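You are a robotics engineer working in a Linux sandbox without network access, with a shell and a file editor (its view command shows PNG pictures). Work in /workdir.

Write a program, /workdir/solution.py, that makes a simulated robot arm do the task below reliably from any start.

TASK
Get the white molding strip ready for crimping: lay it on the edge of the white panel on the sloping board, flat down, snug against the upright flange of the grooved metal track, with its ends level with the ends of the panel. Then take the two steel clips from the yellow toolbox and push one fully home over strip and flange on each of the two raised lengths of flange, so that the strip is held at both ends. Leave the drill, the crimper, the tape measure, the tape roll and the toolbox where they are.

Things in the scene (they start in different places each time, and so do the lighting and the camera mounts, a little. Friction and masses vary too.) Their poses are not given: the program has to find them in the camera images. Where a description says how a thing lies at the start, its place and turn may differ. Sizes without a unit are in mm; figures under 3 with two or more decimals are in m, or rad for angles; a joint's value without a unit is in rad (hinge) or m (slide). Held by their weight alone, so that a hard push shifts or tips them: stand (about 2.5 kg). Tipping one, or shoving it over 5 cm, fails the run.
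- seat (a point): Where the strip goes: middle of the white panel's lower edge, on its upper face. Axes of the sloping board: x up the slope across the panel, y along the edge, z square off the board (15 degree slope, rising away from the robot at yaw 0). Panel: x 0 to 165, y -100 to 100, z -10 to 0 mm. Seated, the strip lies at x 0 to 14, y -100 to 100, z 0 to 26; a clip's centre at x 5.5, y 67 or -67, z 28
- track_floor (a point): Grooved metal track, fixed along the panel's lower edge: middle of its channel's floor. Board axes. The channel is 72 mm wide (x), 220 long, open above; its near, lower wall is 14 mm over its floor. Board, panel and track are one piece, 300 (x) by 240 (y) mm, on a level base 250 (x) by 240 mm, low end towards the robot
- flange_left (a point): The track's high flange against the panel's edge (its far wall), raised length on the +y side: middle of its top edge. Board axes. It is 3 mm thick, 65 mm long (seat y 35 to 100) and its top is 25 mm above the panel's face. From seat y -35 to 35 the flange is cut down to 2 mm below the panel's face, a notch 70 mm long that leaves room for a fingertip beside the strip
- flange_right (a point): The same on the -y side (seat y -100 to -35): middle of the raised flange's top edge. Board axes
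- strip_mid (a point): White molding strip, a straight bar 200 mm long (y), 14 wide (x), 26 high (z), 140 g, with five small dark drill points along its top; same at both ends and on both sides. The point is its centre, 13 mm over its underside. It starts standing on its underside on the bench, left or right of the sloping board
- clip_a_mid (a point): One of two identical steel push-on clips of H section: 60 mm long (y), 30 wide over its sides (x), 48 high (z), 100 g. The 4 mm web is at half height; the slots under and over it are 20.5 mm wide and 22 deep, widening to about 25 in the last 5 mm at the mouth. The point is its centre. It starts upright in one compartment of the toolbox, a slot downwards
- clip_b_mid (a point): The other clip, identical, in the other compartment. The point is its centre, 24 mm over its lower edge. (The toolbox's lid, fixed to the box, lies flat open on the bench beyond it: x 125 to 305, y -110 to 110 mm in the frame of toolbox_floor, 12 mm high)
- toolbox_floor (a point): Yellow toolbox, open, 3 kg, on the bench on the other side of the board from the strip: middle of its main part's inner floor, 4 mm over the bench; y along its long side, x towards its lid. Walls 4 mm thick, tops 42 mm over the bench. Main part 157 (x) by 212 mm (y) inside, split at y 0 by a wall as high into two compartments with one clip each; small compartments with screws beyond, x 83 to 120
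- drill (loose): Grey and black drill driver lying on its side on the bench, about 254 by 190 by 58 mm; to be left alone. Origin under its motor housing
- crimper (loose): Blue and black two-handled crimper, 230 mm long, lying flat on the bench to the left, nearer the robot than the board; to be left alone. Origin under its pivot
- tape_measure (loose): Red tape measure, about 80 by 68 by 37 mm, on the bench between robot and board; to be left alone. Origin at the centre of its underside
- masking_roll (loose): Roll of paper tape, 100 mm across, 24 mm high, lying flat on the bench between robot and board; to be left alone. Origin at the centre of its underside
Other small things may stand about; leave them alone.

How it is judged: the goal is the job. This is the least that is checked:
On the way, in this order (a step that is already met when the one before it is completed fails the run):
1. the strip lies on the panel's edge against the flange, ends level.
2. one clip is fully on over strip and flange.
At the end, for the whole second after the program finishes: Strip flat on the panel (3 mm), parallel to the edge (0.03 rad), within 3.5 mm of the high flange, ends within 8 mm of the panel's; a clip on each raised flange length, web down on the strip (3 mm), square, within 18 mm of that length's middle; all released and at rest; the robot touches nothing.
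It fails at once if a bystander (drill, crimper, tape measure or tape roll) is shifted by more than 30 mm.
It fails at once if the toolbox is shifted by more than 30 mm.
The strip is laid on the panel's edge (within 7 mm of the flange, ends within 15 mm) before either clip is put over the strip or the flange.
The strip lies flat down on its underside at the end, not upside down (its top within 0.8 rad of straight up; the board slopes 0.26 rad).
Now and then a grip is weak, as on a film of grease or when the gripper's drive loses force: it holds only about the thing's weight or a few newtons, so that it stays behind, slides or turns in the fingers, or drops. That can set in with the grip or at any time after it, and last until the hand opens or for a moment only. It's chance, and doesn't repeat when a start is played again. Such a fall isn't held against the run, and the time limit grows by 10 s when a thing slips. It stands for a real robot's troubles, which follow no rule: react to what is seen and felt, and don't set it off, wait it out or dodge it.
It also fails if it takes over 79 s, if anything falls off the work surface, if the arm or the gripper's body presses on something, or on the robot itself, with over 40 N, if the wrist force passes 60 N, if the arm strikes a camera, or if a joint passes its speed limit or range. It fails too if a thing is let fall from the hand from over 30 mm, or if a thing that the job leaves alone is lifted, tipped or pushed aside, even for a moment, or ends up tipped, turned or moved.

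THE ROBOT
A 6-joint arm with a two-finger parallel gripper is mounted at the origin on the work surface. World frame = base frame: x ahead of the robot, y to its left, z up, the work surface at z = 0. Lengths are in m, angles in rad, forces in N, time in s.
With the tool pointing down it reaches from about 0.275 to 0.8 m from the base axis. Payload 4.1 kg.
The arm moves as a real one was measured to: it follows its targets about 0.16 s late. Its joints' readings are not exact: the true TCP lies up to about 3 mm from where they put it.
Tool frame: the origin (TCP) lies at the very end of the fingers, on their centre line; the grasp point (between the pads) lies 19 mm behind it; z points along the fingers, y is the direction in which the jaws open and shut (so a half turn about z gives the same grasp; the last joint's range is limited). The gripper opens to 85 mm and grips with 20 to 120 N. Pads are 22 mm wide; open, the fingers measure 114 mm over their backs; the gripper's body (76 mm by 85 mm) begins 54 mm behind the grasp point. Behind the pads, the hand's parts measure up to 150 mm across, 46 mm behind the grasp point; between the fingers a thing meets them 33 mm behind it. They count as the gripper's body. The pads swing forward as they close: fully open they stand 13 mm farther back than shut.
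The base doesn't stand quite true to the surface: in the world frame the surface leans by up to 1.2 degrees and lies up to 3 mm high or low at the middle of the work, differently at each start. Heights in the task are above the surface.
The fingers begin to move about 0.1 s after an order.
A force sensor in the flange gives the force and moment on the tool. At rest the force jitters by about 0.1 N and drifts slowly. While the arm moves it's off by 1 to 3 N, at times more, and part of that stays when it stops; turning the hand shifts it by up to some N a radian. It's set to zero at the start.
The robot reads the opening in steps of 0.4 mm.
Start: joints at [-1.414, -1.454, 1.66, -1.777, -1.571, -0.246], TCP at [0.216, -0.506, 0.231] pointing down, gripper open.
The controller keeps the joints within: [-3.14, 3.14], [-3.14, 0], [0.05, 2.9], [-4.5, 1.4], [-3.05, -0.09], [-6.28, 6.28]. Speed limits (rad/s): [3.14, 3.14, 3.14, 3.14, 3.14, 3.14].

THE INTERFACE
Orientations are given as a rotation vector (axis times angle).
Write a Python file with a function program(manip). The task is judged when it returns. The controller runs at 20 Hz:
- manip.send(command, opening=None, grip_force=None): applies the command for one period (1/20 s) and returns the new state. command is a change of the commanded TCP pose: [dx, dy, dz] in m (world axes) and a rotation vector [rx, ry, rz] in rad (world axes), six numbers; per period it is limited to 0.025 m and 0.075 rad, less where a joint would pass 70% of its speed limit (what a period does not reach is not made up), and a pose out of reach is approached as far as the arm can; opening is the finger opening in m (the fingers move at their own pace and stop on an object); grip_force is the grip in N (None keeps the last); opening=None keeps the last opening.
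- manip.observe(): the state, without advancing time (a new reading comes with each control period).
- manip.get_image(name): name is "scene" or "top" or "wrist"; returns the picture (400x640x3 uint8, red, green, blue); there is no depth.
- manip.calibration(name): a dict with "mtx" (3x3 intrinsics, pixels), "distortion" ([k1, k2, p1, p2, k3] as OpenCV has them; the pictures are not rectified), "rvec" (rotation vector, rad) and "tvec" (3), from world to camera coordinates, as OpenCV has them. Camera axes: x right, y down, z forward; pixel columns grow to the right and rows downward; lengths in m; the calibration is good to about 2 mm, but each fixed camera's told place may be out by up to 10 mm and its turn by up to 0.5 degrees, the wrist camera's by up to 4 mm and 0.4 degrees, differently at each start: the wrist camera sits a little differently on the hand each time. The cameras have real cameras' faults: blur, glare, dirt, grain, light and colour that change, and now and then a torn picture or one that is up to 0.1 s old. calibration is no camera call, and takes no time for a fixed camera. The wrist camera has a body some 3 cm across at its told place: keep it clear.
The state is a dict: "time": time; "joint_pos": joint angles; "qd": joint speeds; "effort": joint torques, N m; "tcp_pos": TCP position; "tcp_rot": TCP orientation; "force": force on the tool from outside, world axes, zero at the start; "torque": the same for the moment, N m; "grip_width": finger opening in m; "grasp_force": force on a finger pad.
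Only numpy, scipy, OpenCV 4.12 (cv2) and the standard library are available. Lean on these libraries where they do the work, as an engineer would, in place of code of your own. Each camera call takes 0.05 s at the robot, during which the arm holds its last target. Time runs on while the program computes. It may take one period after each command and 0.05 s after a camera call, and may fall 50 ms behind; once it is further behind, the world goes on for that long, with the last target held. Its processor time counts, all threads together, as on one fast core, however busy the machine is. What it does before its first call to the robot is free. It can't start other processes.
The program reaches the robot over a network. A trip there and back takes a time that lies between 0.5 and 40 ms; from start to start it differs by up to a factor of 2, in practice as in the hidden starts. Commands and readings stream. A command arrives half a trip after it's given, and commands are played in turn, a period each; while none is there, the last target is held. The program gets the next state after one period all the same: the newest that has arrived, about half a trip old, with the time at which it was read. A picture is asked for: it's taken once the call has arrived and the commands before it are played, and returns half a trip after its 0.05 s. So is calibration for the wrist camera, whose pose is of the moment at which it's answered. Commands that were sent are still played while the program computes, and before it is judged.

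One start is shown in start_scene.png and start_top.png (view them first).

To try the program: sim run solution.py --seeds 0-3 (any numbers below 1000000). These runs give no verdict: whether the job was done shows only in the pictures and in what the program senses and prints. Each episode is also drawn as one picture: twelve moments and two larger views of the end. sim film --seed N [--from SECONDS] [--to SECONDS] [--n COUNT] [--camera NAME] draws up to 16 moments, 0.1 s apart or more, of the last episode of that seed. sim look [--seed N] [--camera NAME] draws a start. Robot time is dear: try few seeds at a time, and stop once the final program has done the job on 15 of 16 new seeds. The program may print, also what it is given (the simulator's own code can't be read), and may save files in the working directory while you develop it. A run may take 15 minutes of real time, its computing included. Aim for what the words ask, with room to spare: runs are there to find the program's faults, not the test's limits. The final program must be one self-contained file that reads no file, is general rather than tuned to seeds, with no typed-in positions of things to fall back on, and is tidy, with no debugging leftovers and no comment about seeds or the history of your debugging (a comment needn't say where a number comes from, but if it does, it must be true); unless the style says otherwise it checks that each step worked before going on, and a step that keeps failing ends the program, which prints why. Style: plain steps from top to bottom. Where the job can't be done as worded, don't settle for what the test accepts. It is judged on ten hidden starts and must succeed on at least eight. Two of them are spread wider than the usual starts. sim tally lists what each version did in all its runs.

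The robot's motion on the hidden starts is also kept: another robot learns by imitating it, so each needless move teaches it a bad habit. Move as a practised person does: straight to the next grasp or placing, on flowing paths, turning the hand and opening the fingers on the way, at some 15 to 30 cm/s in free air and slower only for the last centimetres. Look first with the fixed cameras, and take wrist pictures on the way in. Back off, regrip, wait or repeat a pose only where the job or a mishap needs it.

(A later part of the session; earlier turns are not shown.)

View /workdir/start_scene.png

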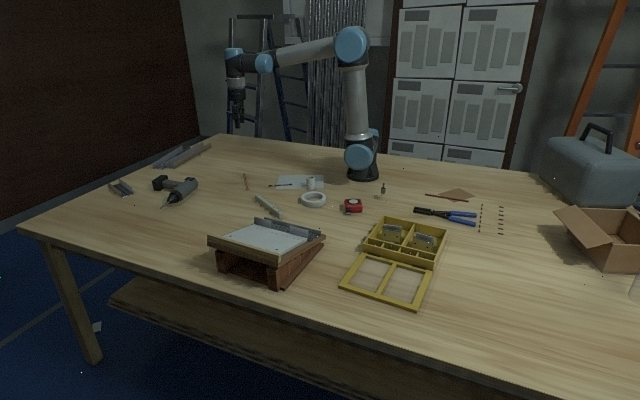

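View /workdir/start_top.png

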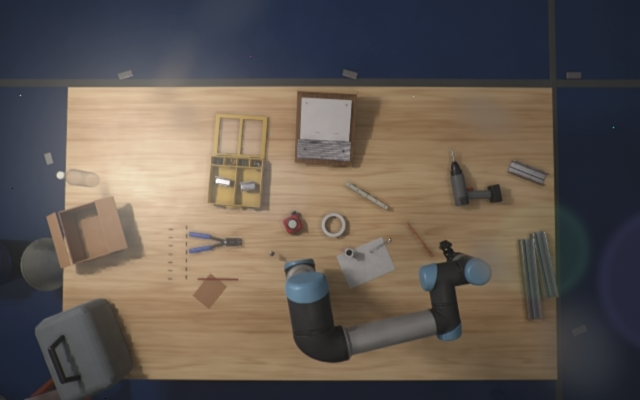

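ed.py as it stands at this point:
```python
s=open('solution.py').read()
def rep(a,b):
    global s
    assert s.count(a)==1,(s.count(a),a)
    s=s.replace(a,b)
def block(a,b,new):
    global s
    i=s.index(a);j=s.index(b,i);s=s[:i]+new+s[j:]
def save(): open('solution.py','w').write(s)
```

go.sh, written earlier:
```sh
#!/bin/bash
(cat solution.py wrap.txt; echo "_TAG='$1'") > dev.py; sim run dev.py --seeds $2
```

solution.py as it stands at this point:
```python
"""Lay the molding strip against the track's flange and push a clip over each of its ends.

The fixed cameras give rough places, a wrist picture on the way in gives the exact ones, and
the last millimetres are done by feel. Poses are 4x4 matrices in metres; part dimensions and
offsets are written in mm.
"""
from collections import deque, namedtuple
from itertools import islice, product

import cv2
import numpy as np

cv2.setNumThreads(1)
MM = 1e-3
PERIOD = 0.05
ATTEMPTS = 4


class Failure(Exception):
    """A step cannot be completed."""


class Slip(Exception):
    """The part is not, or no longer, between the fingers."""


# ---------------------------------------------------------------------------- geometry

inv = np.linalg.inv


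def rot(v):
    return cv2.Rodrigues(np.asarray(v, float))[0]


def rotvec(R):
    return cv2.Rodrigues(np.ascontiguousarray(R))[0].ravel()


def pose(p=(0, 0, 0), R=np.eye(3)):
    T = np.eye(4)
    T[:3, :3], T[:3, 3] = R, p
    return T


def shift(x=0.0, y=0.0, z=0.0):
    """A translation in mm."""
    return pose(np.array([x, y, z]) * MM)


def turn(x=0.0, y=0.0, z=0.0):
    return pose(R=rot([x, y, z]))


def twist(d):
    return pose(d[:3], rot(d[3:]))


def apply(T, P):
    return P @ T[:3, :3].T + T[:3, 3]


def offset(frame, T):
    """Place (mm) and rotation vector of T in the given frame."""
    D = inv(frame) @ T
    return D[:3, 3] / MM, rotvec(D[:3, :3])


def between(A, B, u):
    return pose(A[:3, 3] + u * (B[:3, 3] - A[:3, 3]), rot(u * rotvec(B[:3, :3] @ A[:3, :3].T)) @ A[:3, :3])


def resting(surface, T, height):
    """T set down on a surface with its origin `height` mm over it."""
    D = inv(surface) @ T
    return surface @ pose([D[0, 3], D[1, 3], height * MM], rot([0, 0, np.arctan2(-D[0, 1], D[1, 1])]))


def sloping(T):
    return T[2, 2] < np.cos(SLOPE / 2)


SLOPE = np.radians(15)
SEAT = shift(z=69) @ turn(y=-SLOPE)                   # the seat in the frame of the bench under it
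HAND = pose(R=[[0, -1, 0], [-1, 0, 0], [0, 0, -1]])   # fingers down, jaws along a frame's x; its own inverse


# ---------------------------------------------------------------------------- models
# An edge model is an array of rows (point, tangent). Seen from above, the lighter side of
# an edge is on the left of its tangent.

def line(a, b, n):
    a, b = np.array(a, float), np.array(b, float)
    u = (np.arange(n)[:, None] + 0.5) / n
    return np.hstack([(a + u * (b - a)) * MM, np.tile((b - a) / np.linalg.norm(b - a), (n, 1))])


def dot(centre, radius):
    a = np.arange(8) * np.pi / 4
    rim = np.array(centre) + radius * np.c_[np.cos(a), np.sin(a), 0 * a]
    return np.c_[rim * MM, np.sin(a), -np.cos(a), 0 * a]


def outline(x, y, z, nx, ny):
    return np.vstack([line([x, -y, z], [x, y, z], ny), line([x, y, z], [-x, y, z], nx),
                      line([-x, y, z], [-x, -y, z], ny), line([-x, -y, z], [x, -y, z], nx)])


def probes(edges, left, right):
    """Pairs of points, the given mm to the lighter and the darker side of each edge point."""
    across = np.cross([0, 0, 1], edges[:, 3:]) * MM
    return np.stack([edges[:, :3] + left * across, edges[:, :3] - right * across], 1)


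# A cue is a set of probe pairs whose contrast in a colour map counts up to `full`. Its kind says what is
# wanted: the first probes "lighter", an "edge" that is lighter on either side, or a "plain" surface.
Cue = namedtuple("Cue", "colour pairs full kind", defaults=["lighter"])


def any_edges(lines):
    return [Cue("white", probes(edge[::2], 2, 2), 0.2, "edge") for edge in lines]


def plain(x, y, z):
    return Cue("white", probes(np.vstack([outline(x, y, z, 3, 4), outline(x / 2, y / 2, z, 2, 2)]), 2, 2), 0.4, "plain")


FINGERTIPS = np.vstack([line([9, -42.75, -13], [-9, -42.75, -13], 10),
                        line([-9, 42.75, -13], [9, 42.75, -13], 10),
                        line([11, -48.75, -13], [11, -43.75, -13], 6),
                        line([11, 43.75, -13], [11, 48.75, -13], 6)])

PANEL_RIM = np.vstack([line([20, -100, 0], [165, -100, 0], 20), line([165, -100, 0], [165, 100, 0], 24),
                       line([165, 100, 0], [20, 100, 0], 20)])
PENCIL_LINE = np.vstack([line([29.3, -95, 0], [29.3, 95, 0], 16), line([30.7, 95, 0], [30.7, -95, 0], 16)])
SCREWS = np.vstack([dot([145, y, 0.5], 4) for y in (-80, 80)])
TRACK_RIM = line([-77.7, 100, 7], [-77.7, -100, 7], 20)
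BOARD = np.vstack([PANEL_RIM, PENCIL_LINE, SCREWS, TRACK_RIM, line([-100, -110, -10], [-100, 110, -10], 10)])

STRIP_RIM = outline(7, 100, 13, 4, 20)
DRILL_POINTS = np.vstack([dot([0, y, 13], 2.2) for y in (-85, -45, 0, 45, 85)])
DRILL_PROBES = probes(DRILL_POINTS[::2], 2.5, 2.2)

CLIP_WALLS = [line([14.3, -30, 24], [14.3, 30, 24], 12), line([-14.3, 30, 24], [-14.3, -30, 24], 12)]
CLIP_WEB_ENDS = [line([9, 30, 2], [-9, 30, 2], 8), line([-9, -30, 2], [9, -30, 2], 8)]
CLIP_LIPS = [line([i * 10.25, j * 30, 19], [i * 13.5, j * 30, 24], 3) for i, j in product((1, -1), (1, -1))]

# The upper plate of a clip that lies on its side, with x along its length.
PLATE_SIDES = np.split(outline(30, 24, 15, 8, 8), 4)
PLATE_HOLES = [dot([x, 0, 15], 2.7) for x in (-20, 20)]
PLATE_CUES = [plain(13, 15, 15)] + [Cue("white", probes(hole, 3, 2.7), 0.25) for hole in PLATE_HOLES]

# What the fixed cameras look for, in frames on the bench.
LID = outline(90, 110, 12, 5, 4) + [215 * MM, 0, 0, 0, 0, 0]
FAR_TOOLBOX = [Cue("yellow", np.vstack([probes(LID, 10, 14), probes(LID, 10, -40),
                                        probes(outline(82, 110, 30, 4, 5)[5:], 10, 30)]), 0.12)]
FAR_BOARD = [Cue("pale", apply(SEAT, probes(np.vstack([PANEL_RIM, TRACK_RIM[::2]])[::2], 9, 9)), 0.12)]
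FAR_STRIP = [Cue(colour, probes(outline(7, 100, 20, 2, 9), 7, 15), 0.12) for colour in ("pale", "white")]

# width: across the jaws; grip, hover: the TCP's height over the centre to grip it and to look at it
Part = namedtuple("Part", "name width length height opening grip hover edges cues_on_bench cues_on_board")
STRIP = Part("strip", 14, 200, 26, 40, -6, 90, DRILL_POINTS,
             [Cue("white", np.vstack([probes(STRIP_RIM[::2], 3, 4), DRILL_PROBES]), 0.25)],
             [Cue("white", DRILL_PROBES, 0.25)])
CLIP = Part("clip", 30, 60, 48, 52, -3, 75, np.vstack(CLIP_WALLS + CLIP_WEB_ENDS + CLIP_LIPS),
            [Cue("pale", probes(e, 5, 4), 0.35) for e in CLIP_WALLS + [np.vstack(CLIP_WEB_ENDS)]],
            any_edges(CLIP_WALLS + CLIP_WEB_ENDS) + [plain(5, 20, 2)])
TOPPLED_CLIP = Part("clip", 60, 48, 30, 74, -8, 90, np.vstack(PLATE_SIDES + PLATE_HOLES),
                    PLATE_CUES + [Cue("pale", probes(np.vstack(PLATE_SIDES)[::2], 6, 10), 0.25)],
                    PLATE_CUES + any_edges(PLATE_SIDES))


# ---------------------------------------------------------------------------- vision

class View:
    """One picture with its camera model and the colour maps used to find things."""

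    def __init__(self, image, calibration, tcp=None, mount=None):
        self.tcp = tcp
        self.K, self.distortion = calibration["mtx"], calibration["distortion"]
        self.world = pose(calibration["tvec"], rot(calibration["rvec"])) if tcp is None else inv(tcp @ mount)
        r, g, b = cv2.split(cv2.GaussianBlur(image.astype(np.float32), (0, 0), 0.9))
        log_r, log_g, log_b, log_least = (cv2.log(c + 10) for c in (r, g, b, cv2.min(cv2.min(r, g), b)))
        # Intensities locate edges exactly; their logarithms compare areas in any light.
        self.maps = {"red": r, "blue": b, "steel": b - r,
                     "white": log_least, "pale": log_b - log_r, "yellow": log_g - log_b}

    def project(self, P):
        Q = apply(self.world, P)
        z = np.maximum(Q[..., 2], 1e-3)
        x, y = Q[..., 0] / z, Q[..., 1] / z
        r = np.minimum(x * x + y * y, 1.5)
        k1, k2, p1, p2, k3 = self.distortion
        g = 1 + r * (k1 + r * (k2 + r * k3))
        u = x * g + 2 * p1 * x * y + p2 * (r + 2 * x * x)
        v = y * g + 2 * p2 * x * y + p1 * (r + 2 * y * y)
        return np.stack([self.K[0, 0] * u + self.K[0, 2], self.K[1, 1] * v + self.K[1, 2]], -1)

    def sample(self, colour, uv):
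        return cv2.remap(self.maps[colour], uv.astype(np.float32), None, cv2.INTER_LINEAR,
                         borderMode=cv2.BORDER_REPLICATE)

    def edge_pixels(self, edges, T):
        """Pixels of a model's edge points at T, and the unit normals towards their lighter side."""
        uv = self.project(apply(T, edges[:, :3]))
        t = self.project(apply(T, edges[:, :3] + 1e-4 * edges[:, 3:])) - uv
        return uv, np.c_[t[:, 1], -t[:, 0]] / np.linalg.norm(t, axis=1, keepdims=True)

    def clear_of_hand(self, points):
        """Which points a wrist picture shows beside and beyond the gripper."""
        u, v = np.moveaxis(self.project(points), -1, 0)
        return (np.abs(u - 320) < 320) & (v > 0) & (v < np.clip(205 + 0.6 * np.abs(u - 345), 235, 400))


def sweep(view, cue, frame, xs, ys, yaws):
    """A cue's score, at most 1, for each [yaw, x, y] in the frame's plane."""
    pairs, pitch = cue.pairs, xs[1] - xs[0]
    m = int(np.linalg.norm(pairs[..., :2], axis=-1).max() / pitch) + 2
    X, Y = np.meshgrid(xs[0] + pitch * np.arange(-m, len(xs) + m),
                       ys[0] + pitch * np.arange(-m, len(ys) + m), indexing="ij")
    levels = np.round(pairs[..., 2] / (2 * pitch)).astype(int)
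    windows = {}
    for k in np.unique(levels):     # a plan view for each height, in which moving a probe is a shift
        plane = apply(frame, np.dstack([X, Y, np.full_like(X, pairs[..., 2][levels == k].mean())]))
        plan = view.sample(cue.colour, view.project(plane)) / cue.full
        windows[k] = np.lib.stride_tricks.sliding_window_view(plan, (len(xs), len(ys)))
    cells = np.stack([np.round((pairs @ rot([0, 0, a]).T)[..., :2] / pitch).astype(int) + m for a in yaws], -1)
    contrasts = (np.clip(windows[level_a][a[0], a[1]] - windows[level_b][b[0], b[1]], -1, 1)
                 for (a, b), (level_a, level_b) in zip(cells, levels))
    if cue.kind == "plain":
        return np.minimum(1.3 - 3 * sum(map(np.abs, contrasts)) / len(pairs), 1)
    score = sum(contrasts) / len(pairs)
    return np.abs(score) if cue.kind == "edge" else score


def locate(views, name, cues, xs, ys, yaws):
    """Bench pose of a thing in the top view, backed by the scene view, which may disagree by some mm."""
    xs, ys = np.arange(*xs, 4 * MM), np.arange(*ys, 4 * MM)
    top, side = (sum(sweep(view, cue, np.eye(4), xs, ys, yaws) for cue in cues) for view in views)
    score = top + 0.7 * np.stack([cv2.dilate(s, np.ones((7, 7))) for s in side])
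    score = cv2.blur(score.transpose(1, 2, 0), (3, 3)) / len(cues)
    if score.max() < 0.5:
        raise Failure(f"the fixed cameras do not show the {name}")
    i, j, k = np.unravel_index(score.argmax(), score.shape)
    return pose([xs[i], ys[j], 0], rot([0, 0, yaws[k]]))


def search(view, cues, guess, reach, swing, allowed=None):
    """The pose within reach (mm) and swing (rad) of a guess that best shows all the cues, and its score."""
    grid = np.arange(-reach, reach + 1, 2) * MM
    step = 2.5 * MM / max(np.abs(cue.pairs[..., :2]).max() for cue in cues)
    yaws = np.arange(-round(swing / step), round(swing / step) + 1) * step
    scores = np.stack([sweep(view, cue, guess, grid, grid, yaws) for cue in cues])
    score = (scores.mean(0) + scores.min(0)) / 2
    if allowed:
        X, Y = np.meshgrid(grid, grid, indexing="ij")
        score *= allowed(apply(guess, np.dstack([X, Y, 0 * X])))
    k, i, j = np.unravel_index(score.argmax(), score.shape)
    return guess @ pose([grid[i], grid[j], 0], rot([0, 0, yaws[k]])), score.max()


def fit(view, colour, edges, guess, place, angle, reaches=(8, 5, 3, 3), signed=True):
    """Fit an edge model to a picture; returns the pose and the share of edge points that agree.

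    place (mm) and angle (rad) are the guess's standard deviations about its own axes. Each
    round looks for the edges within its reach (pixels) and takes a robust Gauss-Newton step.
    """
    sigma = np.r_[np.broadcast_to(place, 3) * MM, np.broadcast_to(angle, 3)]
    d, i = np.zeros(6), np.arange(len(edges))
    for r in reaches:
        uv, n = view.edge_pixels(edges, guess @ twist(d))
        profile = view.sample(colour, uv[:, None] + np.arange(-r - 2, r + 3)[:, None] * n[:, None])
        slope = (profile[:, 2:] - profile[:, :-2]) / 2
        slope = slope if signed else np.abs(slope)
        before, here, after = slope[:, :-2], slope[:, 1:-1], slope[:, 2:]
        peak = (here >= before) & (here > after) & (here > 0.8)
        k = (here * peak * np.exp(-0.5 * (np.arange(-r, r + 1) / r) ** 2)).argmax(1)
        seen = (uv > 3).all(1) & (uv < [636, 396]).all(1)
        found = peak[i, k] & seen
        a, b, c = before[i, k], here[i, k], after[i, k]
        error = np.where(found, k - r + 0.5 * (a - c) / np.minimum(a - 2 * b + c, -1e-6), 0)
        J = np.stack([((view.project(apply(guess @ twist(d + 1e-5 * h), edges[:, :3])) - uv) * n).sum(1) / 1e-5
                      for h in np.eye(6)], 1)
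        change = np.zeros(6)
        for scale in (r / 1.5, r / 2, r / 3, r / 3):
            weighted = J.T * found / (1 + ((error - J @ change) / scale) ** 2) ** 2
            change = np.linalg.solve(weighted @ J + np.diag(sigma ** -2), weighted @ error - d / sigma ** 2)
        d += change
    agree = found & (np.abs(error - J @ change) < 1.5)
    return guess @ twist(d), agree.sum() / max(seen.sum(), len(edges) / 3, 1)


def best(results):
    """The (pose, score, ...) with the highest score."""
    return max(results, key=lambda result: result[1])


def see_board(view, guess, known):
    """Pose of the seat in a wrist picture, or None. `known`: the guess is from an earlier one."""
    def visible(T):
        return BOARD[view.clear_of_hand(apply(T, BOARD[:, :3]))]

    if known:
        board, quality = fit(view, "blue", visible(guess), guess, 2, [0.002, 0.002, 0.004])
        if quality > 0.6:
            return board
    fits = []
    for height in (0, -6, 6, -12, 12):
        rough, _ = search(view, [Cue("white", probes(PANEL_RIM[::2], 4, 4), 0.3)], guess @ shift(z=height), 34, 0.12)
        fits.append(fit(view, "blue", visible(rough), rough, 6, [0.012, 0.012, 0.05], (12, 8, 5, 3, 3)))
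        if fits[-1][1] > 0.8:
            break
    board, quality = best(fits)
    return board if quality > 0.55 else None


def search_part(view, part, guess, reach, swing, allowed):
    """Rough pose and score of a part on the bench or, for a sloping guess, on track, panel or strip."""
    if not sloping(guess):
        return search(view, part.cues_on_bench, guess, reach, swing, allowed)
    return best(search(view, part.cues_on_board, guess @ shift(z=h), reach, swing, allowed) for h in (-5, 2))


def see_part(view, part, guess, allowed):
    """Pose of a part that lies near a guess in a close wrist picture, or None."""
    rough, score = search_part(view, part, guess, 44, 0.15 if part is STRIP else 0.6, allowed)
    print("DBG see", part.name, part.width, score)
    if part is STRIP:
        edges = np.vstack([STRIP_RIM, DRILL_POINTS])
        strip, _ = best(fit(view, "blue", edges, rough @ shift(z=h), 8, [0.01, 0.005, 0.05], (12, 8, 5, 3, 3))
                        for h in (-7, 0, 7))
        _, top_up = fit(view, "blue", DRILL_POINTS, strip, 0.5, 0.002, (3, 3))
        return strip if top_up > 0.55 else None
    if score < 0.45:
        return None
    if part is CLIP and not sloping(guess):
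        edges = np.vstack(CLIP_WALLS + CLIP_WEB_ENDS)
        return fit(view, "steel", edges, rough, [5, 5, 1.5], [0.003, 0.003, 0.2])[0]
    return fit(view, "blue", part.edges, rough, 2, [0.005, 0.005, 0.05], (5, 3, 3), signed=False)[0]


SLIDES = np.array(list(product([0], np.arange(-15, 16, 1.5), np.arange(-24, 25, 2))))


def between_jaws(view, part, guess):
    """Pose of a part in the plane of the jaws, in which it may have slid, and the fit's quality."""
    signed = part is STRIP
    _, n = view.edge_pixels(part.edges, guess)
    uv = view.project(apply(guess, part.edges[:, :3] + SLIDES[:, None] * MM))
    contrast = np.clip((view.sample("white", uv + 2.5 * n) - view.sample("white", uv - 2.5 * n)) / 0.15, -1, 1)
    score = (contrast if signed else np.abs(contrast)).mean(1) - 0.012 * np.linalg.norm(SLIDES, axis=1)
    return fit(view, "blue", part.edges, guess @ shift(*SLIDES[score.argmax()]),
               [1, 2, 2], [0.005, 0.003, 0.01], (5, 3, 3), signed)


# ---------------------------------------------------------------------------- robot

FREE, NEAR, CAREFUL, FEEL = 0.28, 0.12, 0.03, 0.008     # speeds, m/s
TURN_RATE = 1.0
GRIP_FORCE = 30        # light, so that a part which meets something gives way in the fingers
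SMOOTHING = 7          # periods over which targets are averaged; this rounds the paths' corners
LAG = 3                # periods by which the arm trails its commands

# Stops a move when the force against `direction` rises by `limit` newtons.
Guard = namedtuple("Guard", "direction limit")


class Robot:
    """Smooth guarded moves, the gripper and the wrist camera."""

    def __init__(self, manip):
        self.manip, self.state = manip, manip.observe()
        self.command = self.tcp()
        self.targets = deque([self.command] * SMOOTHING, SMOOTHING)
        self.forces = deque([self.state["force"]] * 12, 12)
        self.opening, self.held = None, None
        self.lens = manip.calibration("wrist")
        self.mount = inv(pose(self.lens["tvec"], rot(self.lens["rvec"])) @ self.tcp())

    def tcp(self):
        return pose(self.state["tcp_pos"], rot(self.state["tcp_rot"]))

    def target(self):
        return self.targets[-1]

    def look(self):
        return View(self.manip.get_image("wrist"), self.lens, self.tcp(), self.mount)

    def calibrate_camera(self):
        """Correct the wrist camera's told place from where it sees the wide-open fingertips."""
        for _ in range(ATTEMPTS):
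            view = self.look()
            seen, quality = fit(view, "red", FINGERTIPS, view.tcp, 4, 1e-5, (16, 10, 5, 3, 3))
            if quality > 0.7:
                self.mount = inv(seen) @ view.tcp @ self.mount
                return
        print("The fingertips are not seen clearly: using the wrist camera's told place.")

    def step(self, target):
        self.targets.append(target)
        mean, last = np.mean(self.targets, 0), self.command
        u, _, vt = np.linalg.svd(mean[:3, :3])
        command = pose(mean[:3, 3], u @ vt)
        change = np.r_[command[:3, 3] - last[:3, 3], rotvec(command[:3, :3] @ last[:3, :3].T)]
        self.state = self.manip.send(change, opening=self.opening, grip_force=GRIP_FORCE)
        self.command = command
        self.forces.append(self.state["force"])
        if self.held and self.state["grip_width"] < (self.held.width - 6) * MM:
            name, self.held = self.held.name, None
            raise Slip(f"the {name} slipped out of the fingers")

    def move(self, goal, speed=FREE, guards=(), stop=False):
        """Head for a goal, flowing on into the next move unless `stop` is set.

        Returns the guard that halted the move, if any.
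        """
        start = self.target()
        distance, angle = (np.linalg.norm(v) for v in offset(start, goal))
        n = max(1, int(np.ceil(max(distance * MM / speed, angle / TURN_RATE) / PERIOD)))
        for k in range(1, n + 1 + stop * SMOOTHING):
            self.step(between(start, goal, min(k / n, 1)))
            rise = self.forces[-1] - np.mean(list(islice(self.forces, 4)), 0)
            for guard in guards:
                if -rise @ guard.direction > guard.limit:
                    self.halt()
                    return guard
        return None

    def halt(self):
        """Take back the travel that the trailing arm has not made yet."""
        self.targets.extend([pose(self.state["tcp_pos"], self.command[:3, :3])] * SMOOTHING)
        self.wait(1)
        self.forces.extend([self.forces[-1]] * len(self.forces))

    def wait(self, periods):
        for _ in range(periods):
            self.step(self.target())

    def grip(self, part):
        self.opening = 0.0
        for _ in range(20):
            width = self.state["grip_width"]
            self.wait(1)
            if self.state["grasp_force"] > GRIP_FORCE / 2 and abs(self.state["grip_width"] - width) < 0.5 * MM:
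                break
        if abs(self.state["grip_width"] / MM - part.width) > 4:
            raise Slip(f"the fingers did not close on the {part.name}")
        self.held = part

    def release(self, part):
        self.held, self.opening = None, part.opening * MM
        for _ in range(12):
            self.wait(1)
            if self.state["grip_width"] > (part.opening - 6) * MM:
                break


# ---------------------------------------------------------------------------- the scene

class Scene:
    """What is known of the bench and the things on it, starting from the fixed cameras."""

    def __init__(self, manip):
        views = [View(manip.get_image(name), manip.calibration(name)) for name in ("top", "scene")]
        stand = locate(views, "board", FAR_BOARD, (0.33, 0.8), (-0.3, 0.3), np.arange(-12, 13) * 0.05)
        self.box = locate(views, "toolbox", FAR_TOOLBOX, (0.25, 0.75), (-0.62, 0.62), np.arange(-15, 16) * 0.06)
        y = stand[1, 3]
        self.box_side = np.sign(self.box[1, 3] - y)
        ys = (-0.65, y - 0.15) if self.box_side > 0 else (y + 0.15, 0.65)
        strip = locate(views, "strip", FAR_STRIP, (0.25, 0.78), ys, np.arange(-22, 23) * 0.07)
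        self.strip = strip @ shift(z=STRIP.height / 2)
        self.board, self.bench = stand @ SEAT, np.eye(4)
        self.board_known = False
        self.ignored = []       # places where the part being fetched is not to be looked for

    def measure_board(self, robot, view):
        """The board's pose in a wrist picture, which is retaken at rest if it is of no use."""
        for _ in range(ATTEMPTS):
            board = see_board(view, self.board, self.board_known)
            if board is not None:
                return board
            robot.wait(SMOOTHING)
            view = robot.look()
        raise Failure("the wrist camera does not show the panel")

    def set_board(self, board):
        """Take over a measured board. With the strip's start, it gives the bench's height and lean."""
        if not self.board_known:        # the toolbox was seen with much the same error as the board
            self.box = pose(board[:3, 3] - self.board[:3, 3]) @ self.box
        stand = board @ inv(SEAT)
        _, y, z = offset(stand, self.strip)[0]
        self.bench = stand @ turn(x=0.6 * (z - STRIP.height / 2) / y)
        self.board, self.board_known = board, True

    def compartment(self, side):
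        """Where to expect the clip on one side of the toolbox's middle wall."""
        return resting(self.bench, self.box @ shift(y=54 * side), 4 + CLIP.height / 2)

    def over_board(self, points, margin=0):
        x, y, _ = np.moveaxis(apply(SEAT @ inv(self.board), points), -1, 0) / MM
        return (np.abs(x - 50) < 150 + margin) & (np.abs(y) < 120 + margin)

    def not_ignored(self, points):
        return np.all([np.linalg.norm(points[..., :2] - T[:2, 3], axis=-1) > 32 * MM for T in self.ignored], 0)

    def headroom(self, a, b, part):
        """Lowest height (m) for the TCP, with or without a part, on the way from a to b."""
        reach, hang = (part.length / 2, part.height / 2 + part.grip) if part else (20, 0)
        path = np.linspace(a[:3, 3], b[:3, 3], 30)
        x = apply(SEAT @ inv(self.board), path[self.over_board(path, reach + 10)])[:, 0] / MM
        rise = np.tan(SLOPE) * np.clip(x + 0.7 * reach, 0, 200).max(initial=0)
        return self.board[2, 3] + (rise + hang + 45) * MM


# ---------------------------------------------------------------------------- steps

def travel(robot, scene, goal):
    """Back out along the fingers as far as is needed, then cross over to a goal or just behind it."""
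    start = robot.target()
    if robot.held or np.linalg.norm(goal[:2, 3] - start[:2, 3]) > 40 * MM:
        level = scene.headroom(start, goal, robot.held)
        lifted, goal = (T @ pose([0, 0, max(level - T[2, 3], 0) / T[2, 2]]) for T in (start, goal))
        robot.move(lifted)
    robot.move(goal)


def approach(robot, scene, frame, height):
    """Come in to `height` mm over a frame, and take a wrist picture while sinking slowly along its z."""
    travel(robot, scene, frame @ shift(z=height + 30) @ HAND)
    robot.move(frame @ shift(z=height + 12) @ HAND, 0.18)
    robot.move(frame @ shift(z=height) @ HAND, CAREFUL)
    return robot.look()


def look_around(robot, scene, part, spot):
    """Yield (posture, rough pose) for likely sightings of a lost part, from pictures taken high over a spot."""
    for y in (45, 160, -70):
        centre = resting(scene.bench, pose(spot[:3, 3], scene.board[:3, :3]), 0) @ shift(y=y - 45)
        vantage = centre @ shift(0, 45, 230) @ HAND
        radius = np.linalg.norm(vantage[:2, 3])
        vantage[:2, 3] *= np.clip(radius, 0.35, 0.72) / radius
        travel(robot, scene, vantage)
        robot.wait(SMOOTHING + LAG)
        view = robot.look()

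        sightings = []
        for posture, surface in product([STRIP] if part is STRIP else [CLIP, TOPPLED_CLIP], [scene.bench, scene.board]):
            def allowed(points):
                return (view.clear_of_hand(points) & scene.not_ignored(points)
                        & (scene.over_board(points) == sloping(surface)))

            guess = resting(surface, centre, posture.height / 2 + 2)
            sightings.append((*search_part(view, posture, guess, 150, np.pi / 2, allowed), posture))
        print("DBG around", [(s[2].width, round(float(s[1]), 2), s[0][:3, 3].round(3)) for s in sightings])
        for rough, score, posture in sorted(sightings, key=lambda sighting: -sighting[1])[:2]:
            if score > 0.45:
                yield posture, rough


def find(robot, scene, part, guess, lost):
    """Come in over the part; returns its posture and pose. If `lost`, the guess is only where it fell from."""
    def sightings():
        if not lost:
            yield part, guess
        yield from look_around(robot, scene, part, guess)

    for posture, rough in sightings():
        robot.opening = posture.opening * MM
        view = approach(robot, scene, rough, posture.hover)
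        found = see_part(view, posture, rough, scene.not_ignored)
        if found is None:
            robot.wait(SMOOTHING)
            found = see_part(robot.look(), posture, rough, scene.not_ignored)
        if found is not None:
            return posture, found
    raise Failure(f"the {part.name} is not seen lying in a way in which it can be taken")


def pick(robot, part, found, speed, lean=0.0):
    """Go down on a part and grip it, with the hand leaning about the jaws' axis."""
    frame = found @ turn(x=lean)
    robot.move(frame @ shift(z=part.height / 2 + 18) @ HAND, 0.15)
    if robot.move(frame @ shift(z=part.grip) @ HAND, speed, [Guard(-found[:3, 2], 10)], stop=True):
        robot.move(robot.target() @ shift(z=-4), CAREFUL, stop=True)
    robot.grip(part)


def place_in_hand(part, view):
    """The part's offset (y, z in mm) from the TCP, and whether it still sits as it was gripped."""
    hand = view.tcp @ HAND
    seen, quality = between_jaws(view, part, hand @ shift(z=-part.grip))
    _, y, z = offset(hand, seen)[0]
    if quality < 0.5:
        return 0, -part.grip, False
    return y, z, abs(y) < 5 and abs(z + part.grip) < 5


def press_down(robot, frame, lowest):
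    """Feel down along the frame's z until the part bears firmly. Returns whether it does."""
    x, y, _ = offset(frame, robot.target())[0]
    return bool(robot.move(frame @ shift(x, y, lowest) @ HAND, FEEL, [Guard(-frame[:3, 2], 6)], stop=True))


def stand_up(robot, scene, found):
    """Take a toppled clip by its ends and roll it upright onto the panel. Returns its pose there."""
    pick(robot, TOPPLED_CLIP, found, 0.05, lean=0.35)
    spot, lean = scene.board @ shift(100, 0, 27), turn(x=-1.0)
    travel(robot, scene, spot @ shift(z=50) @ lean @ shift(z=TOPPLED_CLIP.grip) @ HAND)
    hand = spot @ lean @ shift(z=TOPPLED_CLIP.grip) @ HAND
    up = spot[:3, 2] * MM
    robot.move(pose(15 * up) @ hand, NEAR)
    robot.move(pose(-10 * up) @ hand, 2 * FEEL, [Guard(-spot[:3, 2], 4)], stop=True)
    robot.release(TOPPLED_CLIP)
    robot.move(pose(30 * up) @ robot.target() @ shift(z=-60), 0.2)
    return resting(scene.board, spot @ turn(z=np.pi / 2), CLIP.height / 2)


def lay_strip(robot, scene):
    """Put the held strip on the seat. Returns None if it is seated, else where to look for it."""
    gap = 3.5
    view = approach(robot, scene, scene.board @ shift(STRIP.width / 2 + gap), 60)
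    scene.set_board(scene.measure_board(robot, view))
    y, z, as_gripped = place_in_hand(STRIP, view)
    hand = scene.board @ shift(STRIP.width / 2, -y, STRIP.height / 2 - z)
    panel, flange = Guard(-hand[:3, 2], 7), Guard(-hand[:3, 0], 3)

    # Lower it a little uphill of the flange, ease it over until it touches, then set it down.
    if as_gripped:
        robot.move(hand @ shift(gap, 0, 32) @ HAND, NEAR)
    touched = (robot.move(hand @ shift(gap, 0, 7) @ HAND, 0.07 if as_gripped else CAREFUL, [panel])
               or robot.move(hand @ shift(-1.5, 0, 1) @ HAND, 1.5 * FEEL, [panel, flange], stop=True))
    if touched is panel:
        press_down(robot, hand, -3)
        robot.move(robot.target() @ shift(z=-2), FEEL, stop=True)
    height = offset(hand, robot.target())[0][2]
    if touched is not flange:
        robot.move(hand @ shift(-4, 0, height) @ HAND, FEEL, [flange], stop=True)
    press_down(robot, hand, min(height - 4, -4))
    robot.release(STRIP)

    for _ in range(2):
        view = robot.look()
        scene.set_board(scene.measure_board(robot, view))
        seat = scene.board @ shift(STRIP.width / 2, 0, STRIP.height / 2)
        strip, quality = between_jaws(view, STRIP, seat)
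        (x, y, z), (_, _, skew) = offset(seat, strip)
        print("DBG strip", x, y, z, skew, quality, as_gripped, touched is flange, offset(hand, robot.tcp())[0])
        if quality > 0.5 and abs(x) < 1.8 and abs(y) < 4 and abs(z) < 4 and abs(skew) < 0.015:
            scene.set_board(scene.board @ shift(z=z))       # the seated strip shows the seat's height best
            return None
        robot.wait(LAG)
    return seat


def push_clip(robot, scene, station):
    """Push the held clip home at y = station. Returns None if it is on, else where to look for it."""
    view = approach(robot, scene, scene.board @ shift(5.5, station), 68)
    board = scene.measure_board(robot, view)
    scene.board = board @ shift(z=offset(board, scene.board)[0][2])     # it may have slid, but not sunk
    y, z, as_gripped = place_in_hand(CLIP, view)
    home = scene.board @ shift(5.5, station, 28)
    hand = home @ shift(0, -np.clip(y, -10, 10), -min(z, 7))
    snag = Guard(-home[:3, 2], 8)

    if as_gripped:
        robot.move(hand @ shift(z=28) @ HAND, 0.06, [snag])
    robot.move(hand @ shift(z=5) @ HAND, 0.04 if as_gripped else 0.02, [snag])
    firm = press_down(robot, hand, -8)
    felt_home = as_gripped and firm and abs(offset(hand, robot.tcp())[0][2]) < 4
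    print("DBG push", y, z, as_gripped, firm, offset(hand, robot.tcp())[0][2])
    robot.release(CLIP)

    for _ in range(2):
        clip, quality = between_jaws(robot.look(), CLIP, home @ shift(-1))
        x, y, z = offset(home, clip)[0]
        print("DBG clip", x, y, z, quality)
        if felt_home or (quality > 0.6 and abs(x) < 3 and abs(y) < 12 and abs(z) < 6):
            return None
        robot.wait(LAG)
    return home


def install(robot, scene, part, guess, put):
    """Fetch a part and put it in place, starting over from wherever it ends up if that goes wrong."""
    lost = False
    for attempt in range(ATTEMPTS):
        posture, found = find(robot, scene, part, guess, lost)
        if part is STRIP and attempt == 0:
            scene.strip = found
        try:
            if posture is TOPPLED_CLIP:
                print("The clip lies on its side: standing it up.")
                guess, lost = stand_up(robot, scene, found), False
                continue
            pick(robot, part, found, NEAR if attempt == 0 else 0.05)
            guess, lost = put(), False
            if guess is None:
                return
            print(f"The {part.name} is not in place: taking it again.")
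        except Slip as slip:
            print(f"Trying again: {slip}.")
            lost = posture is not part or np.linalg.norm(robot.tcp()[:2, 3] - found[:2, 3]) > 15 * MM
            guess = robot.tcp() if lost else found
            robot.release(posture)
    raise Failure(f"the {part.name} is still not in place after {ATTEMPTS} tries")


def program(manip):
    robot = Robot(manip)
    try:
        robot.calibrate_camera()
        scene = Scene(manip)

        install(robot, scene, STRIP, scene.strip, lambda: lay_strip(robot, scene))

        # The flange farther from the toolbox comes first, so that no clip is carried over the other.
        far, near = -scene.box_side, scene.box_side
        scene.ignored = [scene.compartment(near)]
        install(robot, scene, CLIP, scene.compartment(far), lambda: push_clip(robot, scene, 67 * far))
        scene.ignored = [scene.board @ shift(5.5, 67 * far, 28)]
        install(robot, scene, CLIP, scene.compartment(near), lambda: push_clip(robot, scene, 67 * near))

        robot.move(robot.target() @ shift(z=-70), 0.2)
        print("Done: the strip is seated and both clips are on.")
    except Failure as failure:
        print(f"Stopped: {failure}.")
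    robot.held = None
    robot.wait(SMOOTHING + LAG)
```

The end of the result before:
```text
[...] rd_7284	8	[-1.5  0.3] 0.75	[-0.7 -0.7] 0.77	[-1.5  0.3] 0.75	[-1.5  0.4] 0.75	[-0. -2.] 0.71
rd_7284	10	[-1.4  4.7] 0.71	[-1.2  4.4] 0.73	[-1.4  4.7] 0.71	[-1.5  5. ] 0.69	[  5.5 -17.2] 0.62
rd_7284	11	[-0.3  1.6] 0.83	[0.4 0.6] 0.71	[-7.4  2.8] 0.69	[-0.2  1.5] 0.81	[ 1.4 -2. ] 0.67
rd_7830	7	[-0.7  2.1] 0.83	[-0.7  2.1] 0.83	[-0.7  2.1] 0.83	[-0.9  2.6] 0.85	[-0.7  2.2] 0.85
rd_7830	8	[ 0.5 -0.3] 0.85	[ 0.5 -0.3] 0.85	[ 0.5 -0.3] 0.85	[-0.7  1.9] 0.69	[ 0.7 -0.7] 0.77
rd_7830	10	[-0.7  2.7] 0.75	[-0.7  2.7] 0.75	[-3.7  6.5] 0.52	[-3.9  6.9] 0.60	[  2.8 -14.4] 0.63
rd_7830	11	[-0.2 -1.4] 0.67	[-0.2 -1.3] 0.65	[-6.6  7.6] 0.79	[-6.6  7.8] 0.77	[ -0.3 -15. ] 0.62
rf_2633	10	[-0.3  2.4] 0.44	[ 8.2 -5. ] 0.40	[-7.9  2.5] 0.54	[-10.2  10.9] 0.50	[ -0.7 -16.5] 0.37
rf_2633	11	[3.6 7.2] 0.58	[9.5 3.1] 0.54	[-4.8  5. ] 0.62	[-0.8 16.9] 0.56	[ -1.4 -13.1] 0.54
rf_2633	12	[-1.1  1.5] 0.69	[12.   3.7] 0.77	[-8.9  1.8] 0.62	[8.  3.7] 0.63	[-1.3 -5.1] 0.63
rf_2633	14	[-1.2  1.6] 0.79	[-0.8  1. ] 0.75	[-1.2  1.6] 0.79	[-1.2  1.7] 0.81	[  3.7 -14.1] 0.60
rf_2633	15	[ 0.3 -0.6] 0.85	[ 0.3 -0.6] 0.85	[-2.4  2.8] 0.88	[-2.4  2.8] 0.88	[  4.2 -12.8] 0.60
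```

```bash
cd /workdir; python3 - <<'E'
from ed import *
rep('''        self.board_known = False
''','''        self.top, self.board_known = views[0], False
''')
rep('''    def over_board(''','''    def clear_spot(self):
        """The barest patch of bench beside the board, on the side away from the toolbox."""
        patch = np.stack(np.meshgrid(np.arange(-90, 91, 5), np.arange(-70, 171, 5) * -self.box_side, [0]), -1)[:, :, 0]
        spots = [pose([x, self.board[1, 3] - self.box_side * y, 0])
                 for x, y in product(np.arange(0.42, 0.62, 0.03), (0.23, 0.27, 0.31))]
        clutter = [self.top.sample("pale", self.top.project(apply(T, patch * MM))).std() for T in spots]
        return resting(self.bench, spots[np.argmin(clutter)], 0)

    def over_board(''')
block("def stand_up","def lay_strip",'''def stand_up(robot, scene, found):
    """Take a toppled clip by its ends and roll it upright onto the bench. Returns its pose there."""
    side = scene.box_side       # the hand leans away from the board to set the clip down
    pick(robot, TOPPLED_CLIP, found, CAREFUL, lean=-0.42 * side)
    spot = scene.clear_spot()
    hand = shift(z=27) @ turn(x=-0.92 * side * -1) @ shift(z=TOPPLED_CLIP.grip) @ HAND
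    travel(robot, scene, spot @ shift(z=110) @ hand)
    robot.move(spot @ shift(z=14) @ hand, 0.18)
    robot.move(spot @ shift(z=-12) @ hand, 2 * FEEL, [Guard(-spot[:3, 2], 4)], stop=True)
    robot.release(TOPPLED_CLIP)
    robot.move(spot @ shift(z=45) @ hand @ shift(z=-50), 0.2)
    return spot @ shift(z=CLIP.height / 2) @ turn(z=np.pi / 2)


'''.replace("-0.92 * side * -1","0.92 * side"))
block("def push_clip","def install",'''def press_on_clip(robot, home):
    """Press on a released clip's top with the fingertips. Returns whether it is as low as a seated one."""
    top = home @ shift(z=CLIP.height / 2)
    robot.move(top @ shift(z=28) @ HAND, NEAR)
    robot.opening = 20 * MM
    robot.wait(SMOOTHING)
    robot.move(top @ shift(z=4) @ HAND, 0.02, [Guard(-top[:3, 2], 8)])
    return press_down(robot, top, -6) and abs(offset(top, robot.tcp())[0][2] + 0.5) < 3


def push_clip(robot, scene, station):
    """Push the held clip home at y = station. Returns None if it is on, else where to look for it."""
    view = approach(robot, scene, scene.board @ shift(5.5, station), 68)
    board = scene.measure_board(robot, view)
    scene.board = board @ shift(z=offset(board, scene.board)[0][2])     # it may have slid, but not sunk
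    y, z, as_gripped = place_in_hand(CLIP, view)
    home = scene.board @ shift(5.5, station, 28)
    hand = home @ shift(0, -np.clip(y, -10, 10), -min(z, 7))
    snag = Guard(-home[:3, 2], 8)

    if as_gripped:
        robot.move(hand @ shift(z=28) @ HAND, 0.06, [snag])
    robot.move(hand @ shift(z=5) @ HAND, 0.04 if as_gripped else 0.02, [snag])
    firm = press_down(robot, hand, -8)
    felt_home = as_gripped and firm and -6 < offset(hand, robot.tcp())[0][2] < 4
    print("DBG push", y, z, as_gripped, firm, offset(hand, robot.tcp())[0][2])
    robot.release(CLIP)
    if felt_home or press_on_clip(robot, home):
        print("DBG at", offset(home, robot.tcp())[0])
        return None
    return home


''')
rep("            if score > 0.45:","            if score > (0.72 if posture is not STRIP else 0.5):")
rep("    if score < 0.45:","    if score < (0.65 if sloping(guess) else 0.45):")
rep("pick(robot, part, found, NEAR if attempt == 0 else 0.05)","pick(robot, part, found, NEAR if attempt == 0 else CAREFUL)")
rep("robot.move(frame @ shift(z=part.height / 2 + 18) @ HAND, 0.15)","robot.move(frame @ shift(z=part.height / 2 + 18) @ HAND, 0.15)")
save()
E
./go.sh g 11-13 "(2,1.2)" | grep -v drawn;  ./go.sh h 11-13 "(3,2.3)" | grep -v drawn
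```

```text
seed 11: ran (46.53 s, 1.03 s of it while the program computed)
  peaks (forces smoothed over 0.04 s; joint_speed as a share of its limit): {'wrist_N': 19.29, 'joint_speed': 0.46}
  printed:
    3.0 DBG see strip 14 1.0
    9.3 DBG strip -0.17 -0.054 0.451 0.001 0.75 True True [-0.04 -0.01  0.53]
    11.3 DBG see clip 30 1.0
    13.8 INJECT [0.44 0.23 0.14]
    14.2 Trying again: the clip slipped out of the fingers.
    16.3 DBG around [(30, 0.4, array([0.35 , 0.029, 0.023])), (30, 0.61, array([0.493, 0.138, 0.078])), (60, 1.0, array([0.388, 0.161, 0.013])), (60, 0.6, array([0.5  , 0.07 , 0.067]))]
    18.4 DBG see clip 60 1.0
    18.4 The clip lies on its side: standing it up.
    28.4 DBG see clip 30 0.741
    35.7 DBG push 0.259 1.804 True True -1.136
    35.9 DBG at [ 0.18 -0.27 -2.93]
    38.4 DBG see clip 30 1.0
    44.1 DBG push -0.465 3.546 True True -0.155
    44.4 DBG at [-0.06  0.47 -3.7 ]
    44.7 Done: the strip is seated and both clips are on.
    45.2 data/rg_6157.pkl
seed 12: ran (36.47 s, 1.01 s of it while the program computed)
  peaks (forces smoothed over 0.04 s; joint_speed as a share of its limit): {'wrist_N': 25.41, 'joint_speed': 0.39}
  printed:
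    4.9 DBG see strip 14 1.0
    11.1 DBG strip -0.054 0.137 0.344 0.001 0.75 True True [-0.18  0.01  0.32]
    13.2 DBG see clip 30 0.987
    15.8 INJECT [ 0.51 -0.09  0.15]
    16.2 Trying again: the clip slipped out of the fingers.
    18.1 DBG around [(30, 0.99, array([ 0.485, -0.031,  0.027])), (30, 0.64, array([0.484, 0.056, 0.092])), (60, 0.53, array([ 0.478, -0.04 ,  0.018])), (60, 0.51, array([0.474, 0.086, 0.086]))]
    19.3 DBG see clip 30 0.977
    25.4 DBG push -0.423 3.268 True True 0.814
    25.7 DBG at [ 0.08  0.46 -2.44]
    28.3 DBG see clip 30 0.992
    34.0 DBG push -0.552 4.094 True True -0.744
    34.3 DBG at [ 0.12  0.56 -4.83]
    34.6 Done: the strip is seated and both clips are on.
    35.1 data/rg_2633.pkl
seed 13: ran (35.39 s, 0.4 s of it while the program computed)
  peaks (forces smoothed over 0.04 s; joint_speed as a share of its limit): {'wrist_N': 10.59, 'joint_speed': 0.35}
  printed:
    4.6 DBG see strip 14 0.908
    11.2 DBG strip 0.033 -0.396 0.402 0.0 0.75 True True [ 0.23 -0.03 -0.46]
    13.6 DBG see clip 30 1.0
    15.4 Trying again: the clip slipped out of the fingers.
    16.5 DBG see clip 30 1.0
    23.8 DBG push 1.198 -0.453 True True -1.607
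    24.0 DBG at [ 0.03 -1.22 -1.15]
    26.8 DBG see clip 30 1.0
    33.0 DBG push 0.449 0.791 True True -2.457
    33.2 DBG at [-0.01 -0.46 -3.22]
    33.6 Done: the strip is seated and both clips are on.
    34.1 data/rg_4835.pkl
3 run
seed 11: ran (37.85 s, 1.04 s of it while the program computed)
  peaks (forces smoothed over 0.04 s; joint_speed as a share of its limit): {'wrist_N': 18.85, 'joint_speed': 0.43}
  printed:
    3.0 DBG see strip 14 1.0
    9.3 DBG strip -0.146 -0.06 0.485 0.0 0.75 True True [-0.07  0.01  0.36]
    11.3 DBG see clip 30 1.0
    17.0 DBG push -0.543 4.125 True True -0.357
    17.3 DBG at [ 0.15  0.53 -4.47]
    19.8 DBG see clip 30 0.996
    23.5 INJECT [0.53 0.11 0.15]
    23.9 Trying again: the clip slipped out of the fingers.
    25.9 DBG around [(30, 0.24, array([0.462, 0.247, 0.021])), (30, 0.89, array([0.563, 0.099, 0.092])), (60, 0.41, array([0.451, 0.244, 0.012])), (60, 0.52, array([0.52 , 0.032, 0.074]))]
    26.9 DBG see clip 30 0.748
    29.3 Trying again: the fingers did not close on the clip.
    30.5 DBG see clip 30 0.73
    35.4 DBG push 1.48 -0.585 True True 1.338
    35.7 DBG at [-0.15 -1.46  1.99]
    36.0 Done: the strip is seated and both clips are on.
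    36.5 data/rh_6157.pkl
seed 12: ran (49.81 s, 0.97 s of it while the program computed)
  peaks (forces smoothed over 0.04 s; joint_speed as a share of its limit): {'wrist_N': 18.49, 'joint_speed': 0.67}
  printed:
    4.8 DBG see strip 14 1.0
    11.6 DBG strip -0.053 0.074 0.439 0.001 0.828 True True [-0.5  -0.02 -3.99]
    13.6 DBG see clip 30 0.986
    19.5 DBG push -0.487 3.258 True True 0.426
    19.7 DBG at [ 0.11  0.52 -2.82]
    22.4 DBG see clip 30 0.983
    26.0 INJECT [0.46 0.06 0.15]
    26.4 Trying again: the clip slipped out of the fingers.
    28.4 DBG around [(30, 0.26, array([0.388, 0.188, 0.023])), (30, 0.62, array([0.427, 0.058, 0.076])), (60, 0.48, array([ 0.563, -0.025,  0.019])), (60, 1.0, array([0.43 , 0.07 , 0.067]))]
    30.7 DBG see clip 60 0.989
    30.7 The clip lies on its side: standing it up.
    40.5 DBG see clip 30 0.931
    47.4 DBG push -0.512 2.745 True True 2.496
    47.6 DBG at [0.64 0.46 0.78]
    48.0 Done: the strip is seated and both clips are on.
    48.5 data/rh_2633.pkl
seed 13: ran (59.99 s, 1.45 s of it while the program computed)
  peaks (forces smoothed over 0.04 s; joint_speed as a share of its limit): {'wrist_N': 14.24, 'joint_speed': 0.49}
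  printed:
    4.6 DBG see strip 14 0.909
    11.2 DBG strip 0.057 -0.419 0.633 0.0 0.75 True True [ 0.26 -0.02 -0.34]
    13.5 DBG see clip 30 1.0
    19.7 DBG push 1.212 -0.476 True True -2.116
    20.0 DBG at [ 0.21 -1.16 -1.64]
    22.8 DBG see clip 30 1.0
    26.4 INJECT [0.66 0.02 0.16]
    26.8 Trying again: the clip slipped out of the fingers.
    28.8 DBG around [(30, 0.23, array([0.581, 0.172, 0.026])), (30, 0.78, array([0.644, 0.011, 0.088])), (60, 0.43, array([ 0.712, -0.041,  0.014])), (60, 0.64, array([0.636, 0.053, 0.075]))]
    31.0 DBG see clip 30 0.686
    34.2 Trying again: the fingers did not close on the clip.
    35.7 DBG see clip 30 0.631
    36.1 DBG see clip 30 0.645
    38.8 DBG around [(30, 0.18, array([0.542, 0.128, 0.026])), (30, 0.75, array([0.635, 0.005, 0.085])), (60, 0.4, array([ 0.758, -0.038,  0.014])), (60, 0.83, array([0.633, 0.056, 0.067]))]
    41.1 DBG see clip 60 0.752
    41.1 The clip lies on its side: standing it up.
    50.4 DBG see clip 30 0.909
    57.6 DBG push -0.078 1.129 True True -1.975
    57.8 DBG at [ 0.04  0.07 -3.09]
    58.2 Done: the strip is seated and both clips are on.
    58.7 data/rh_4835.pkl
3 run
```

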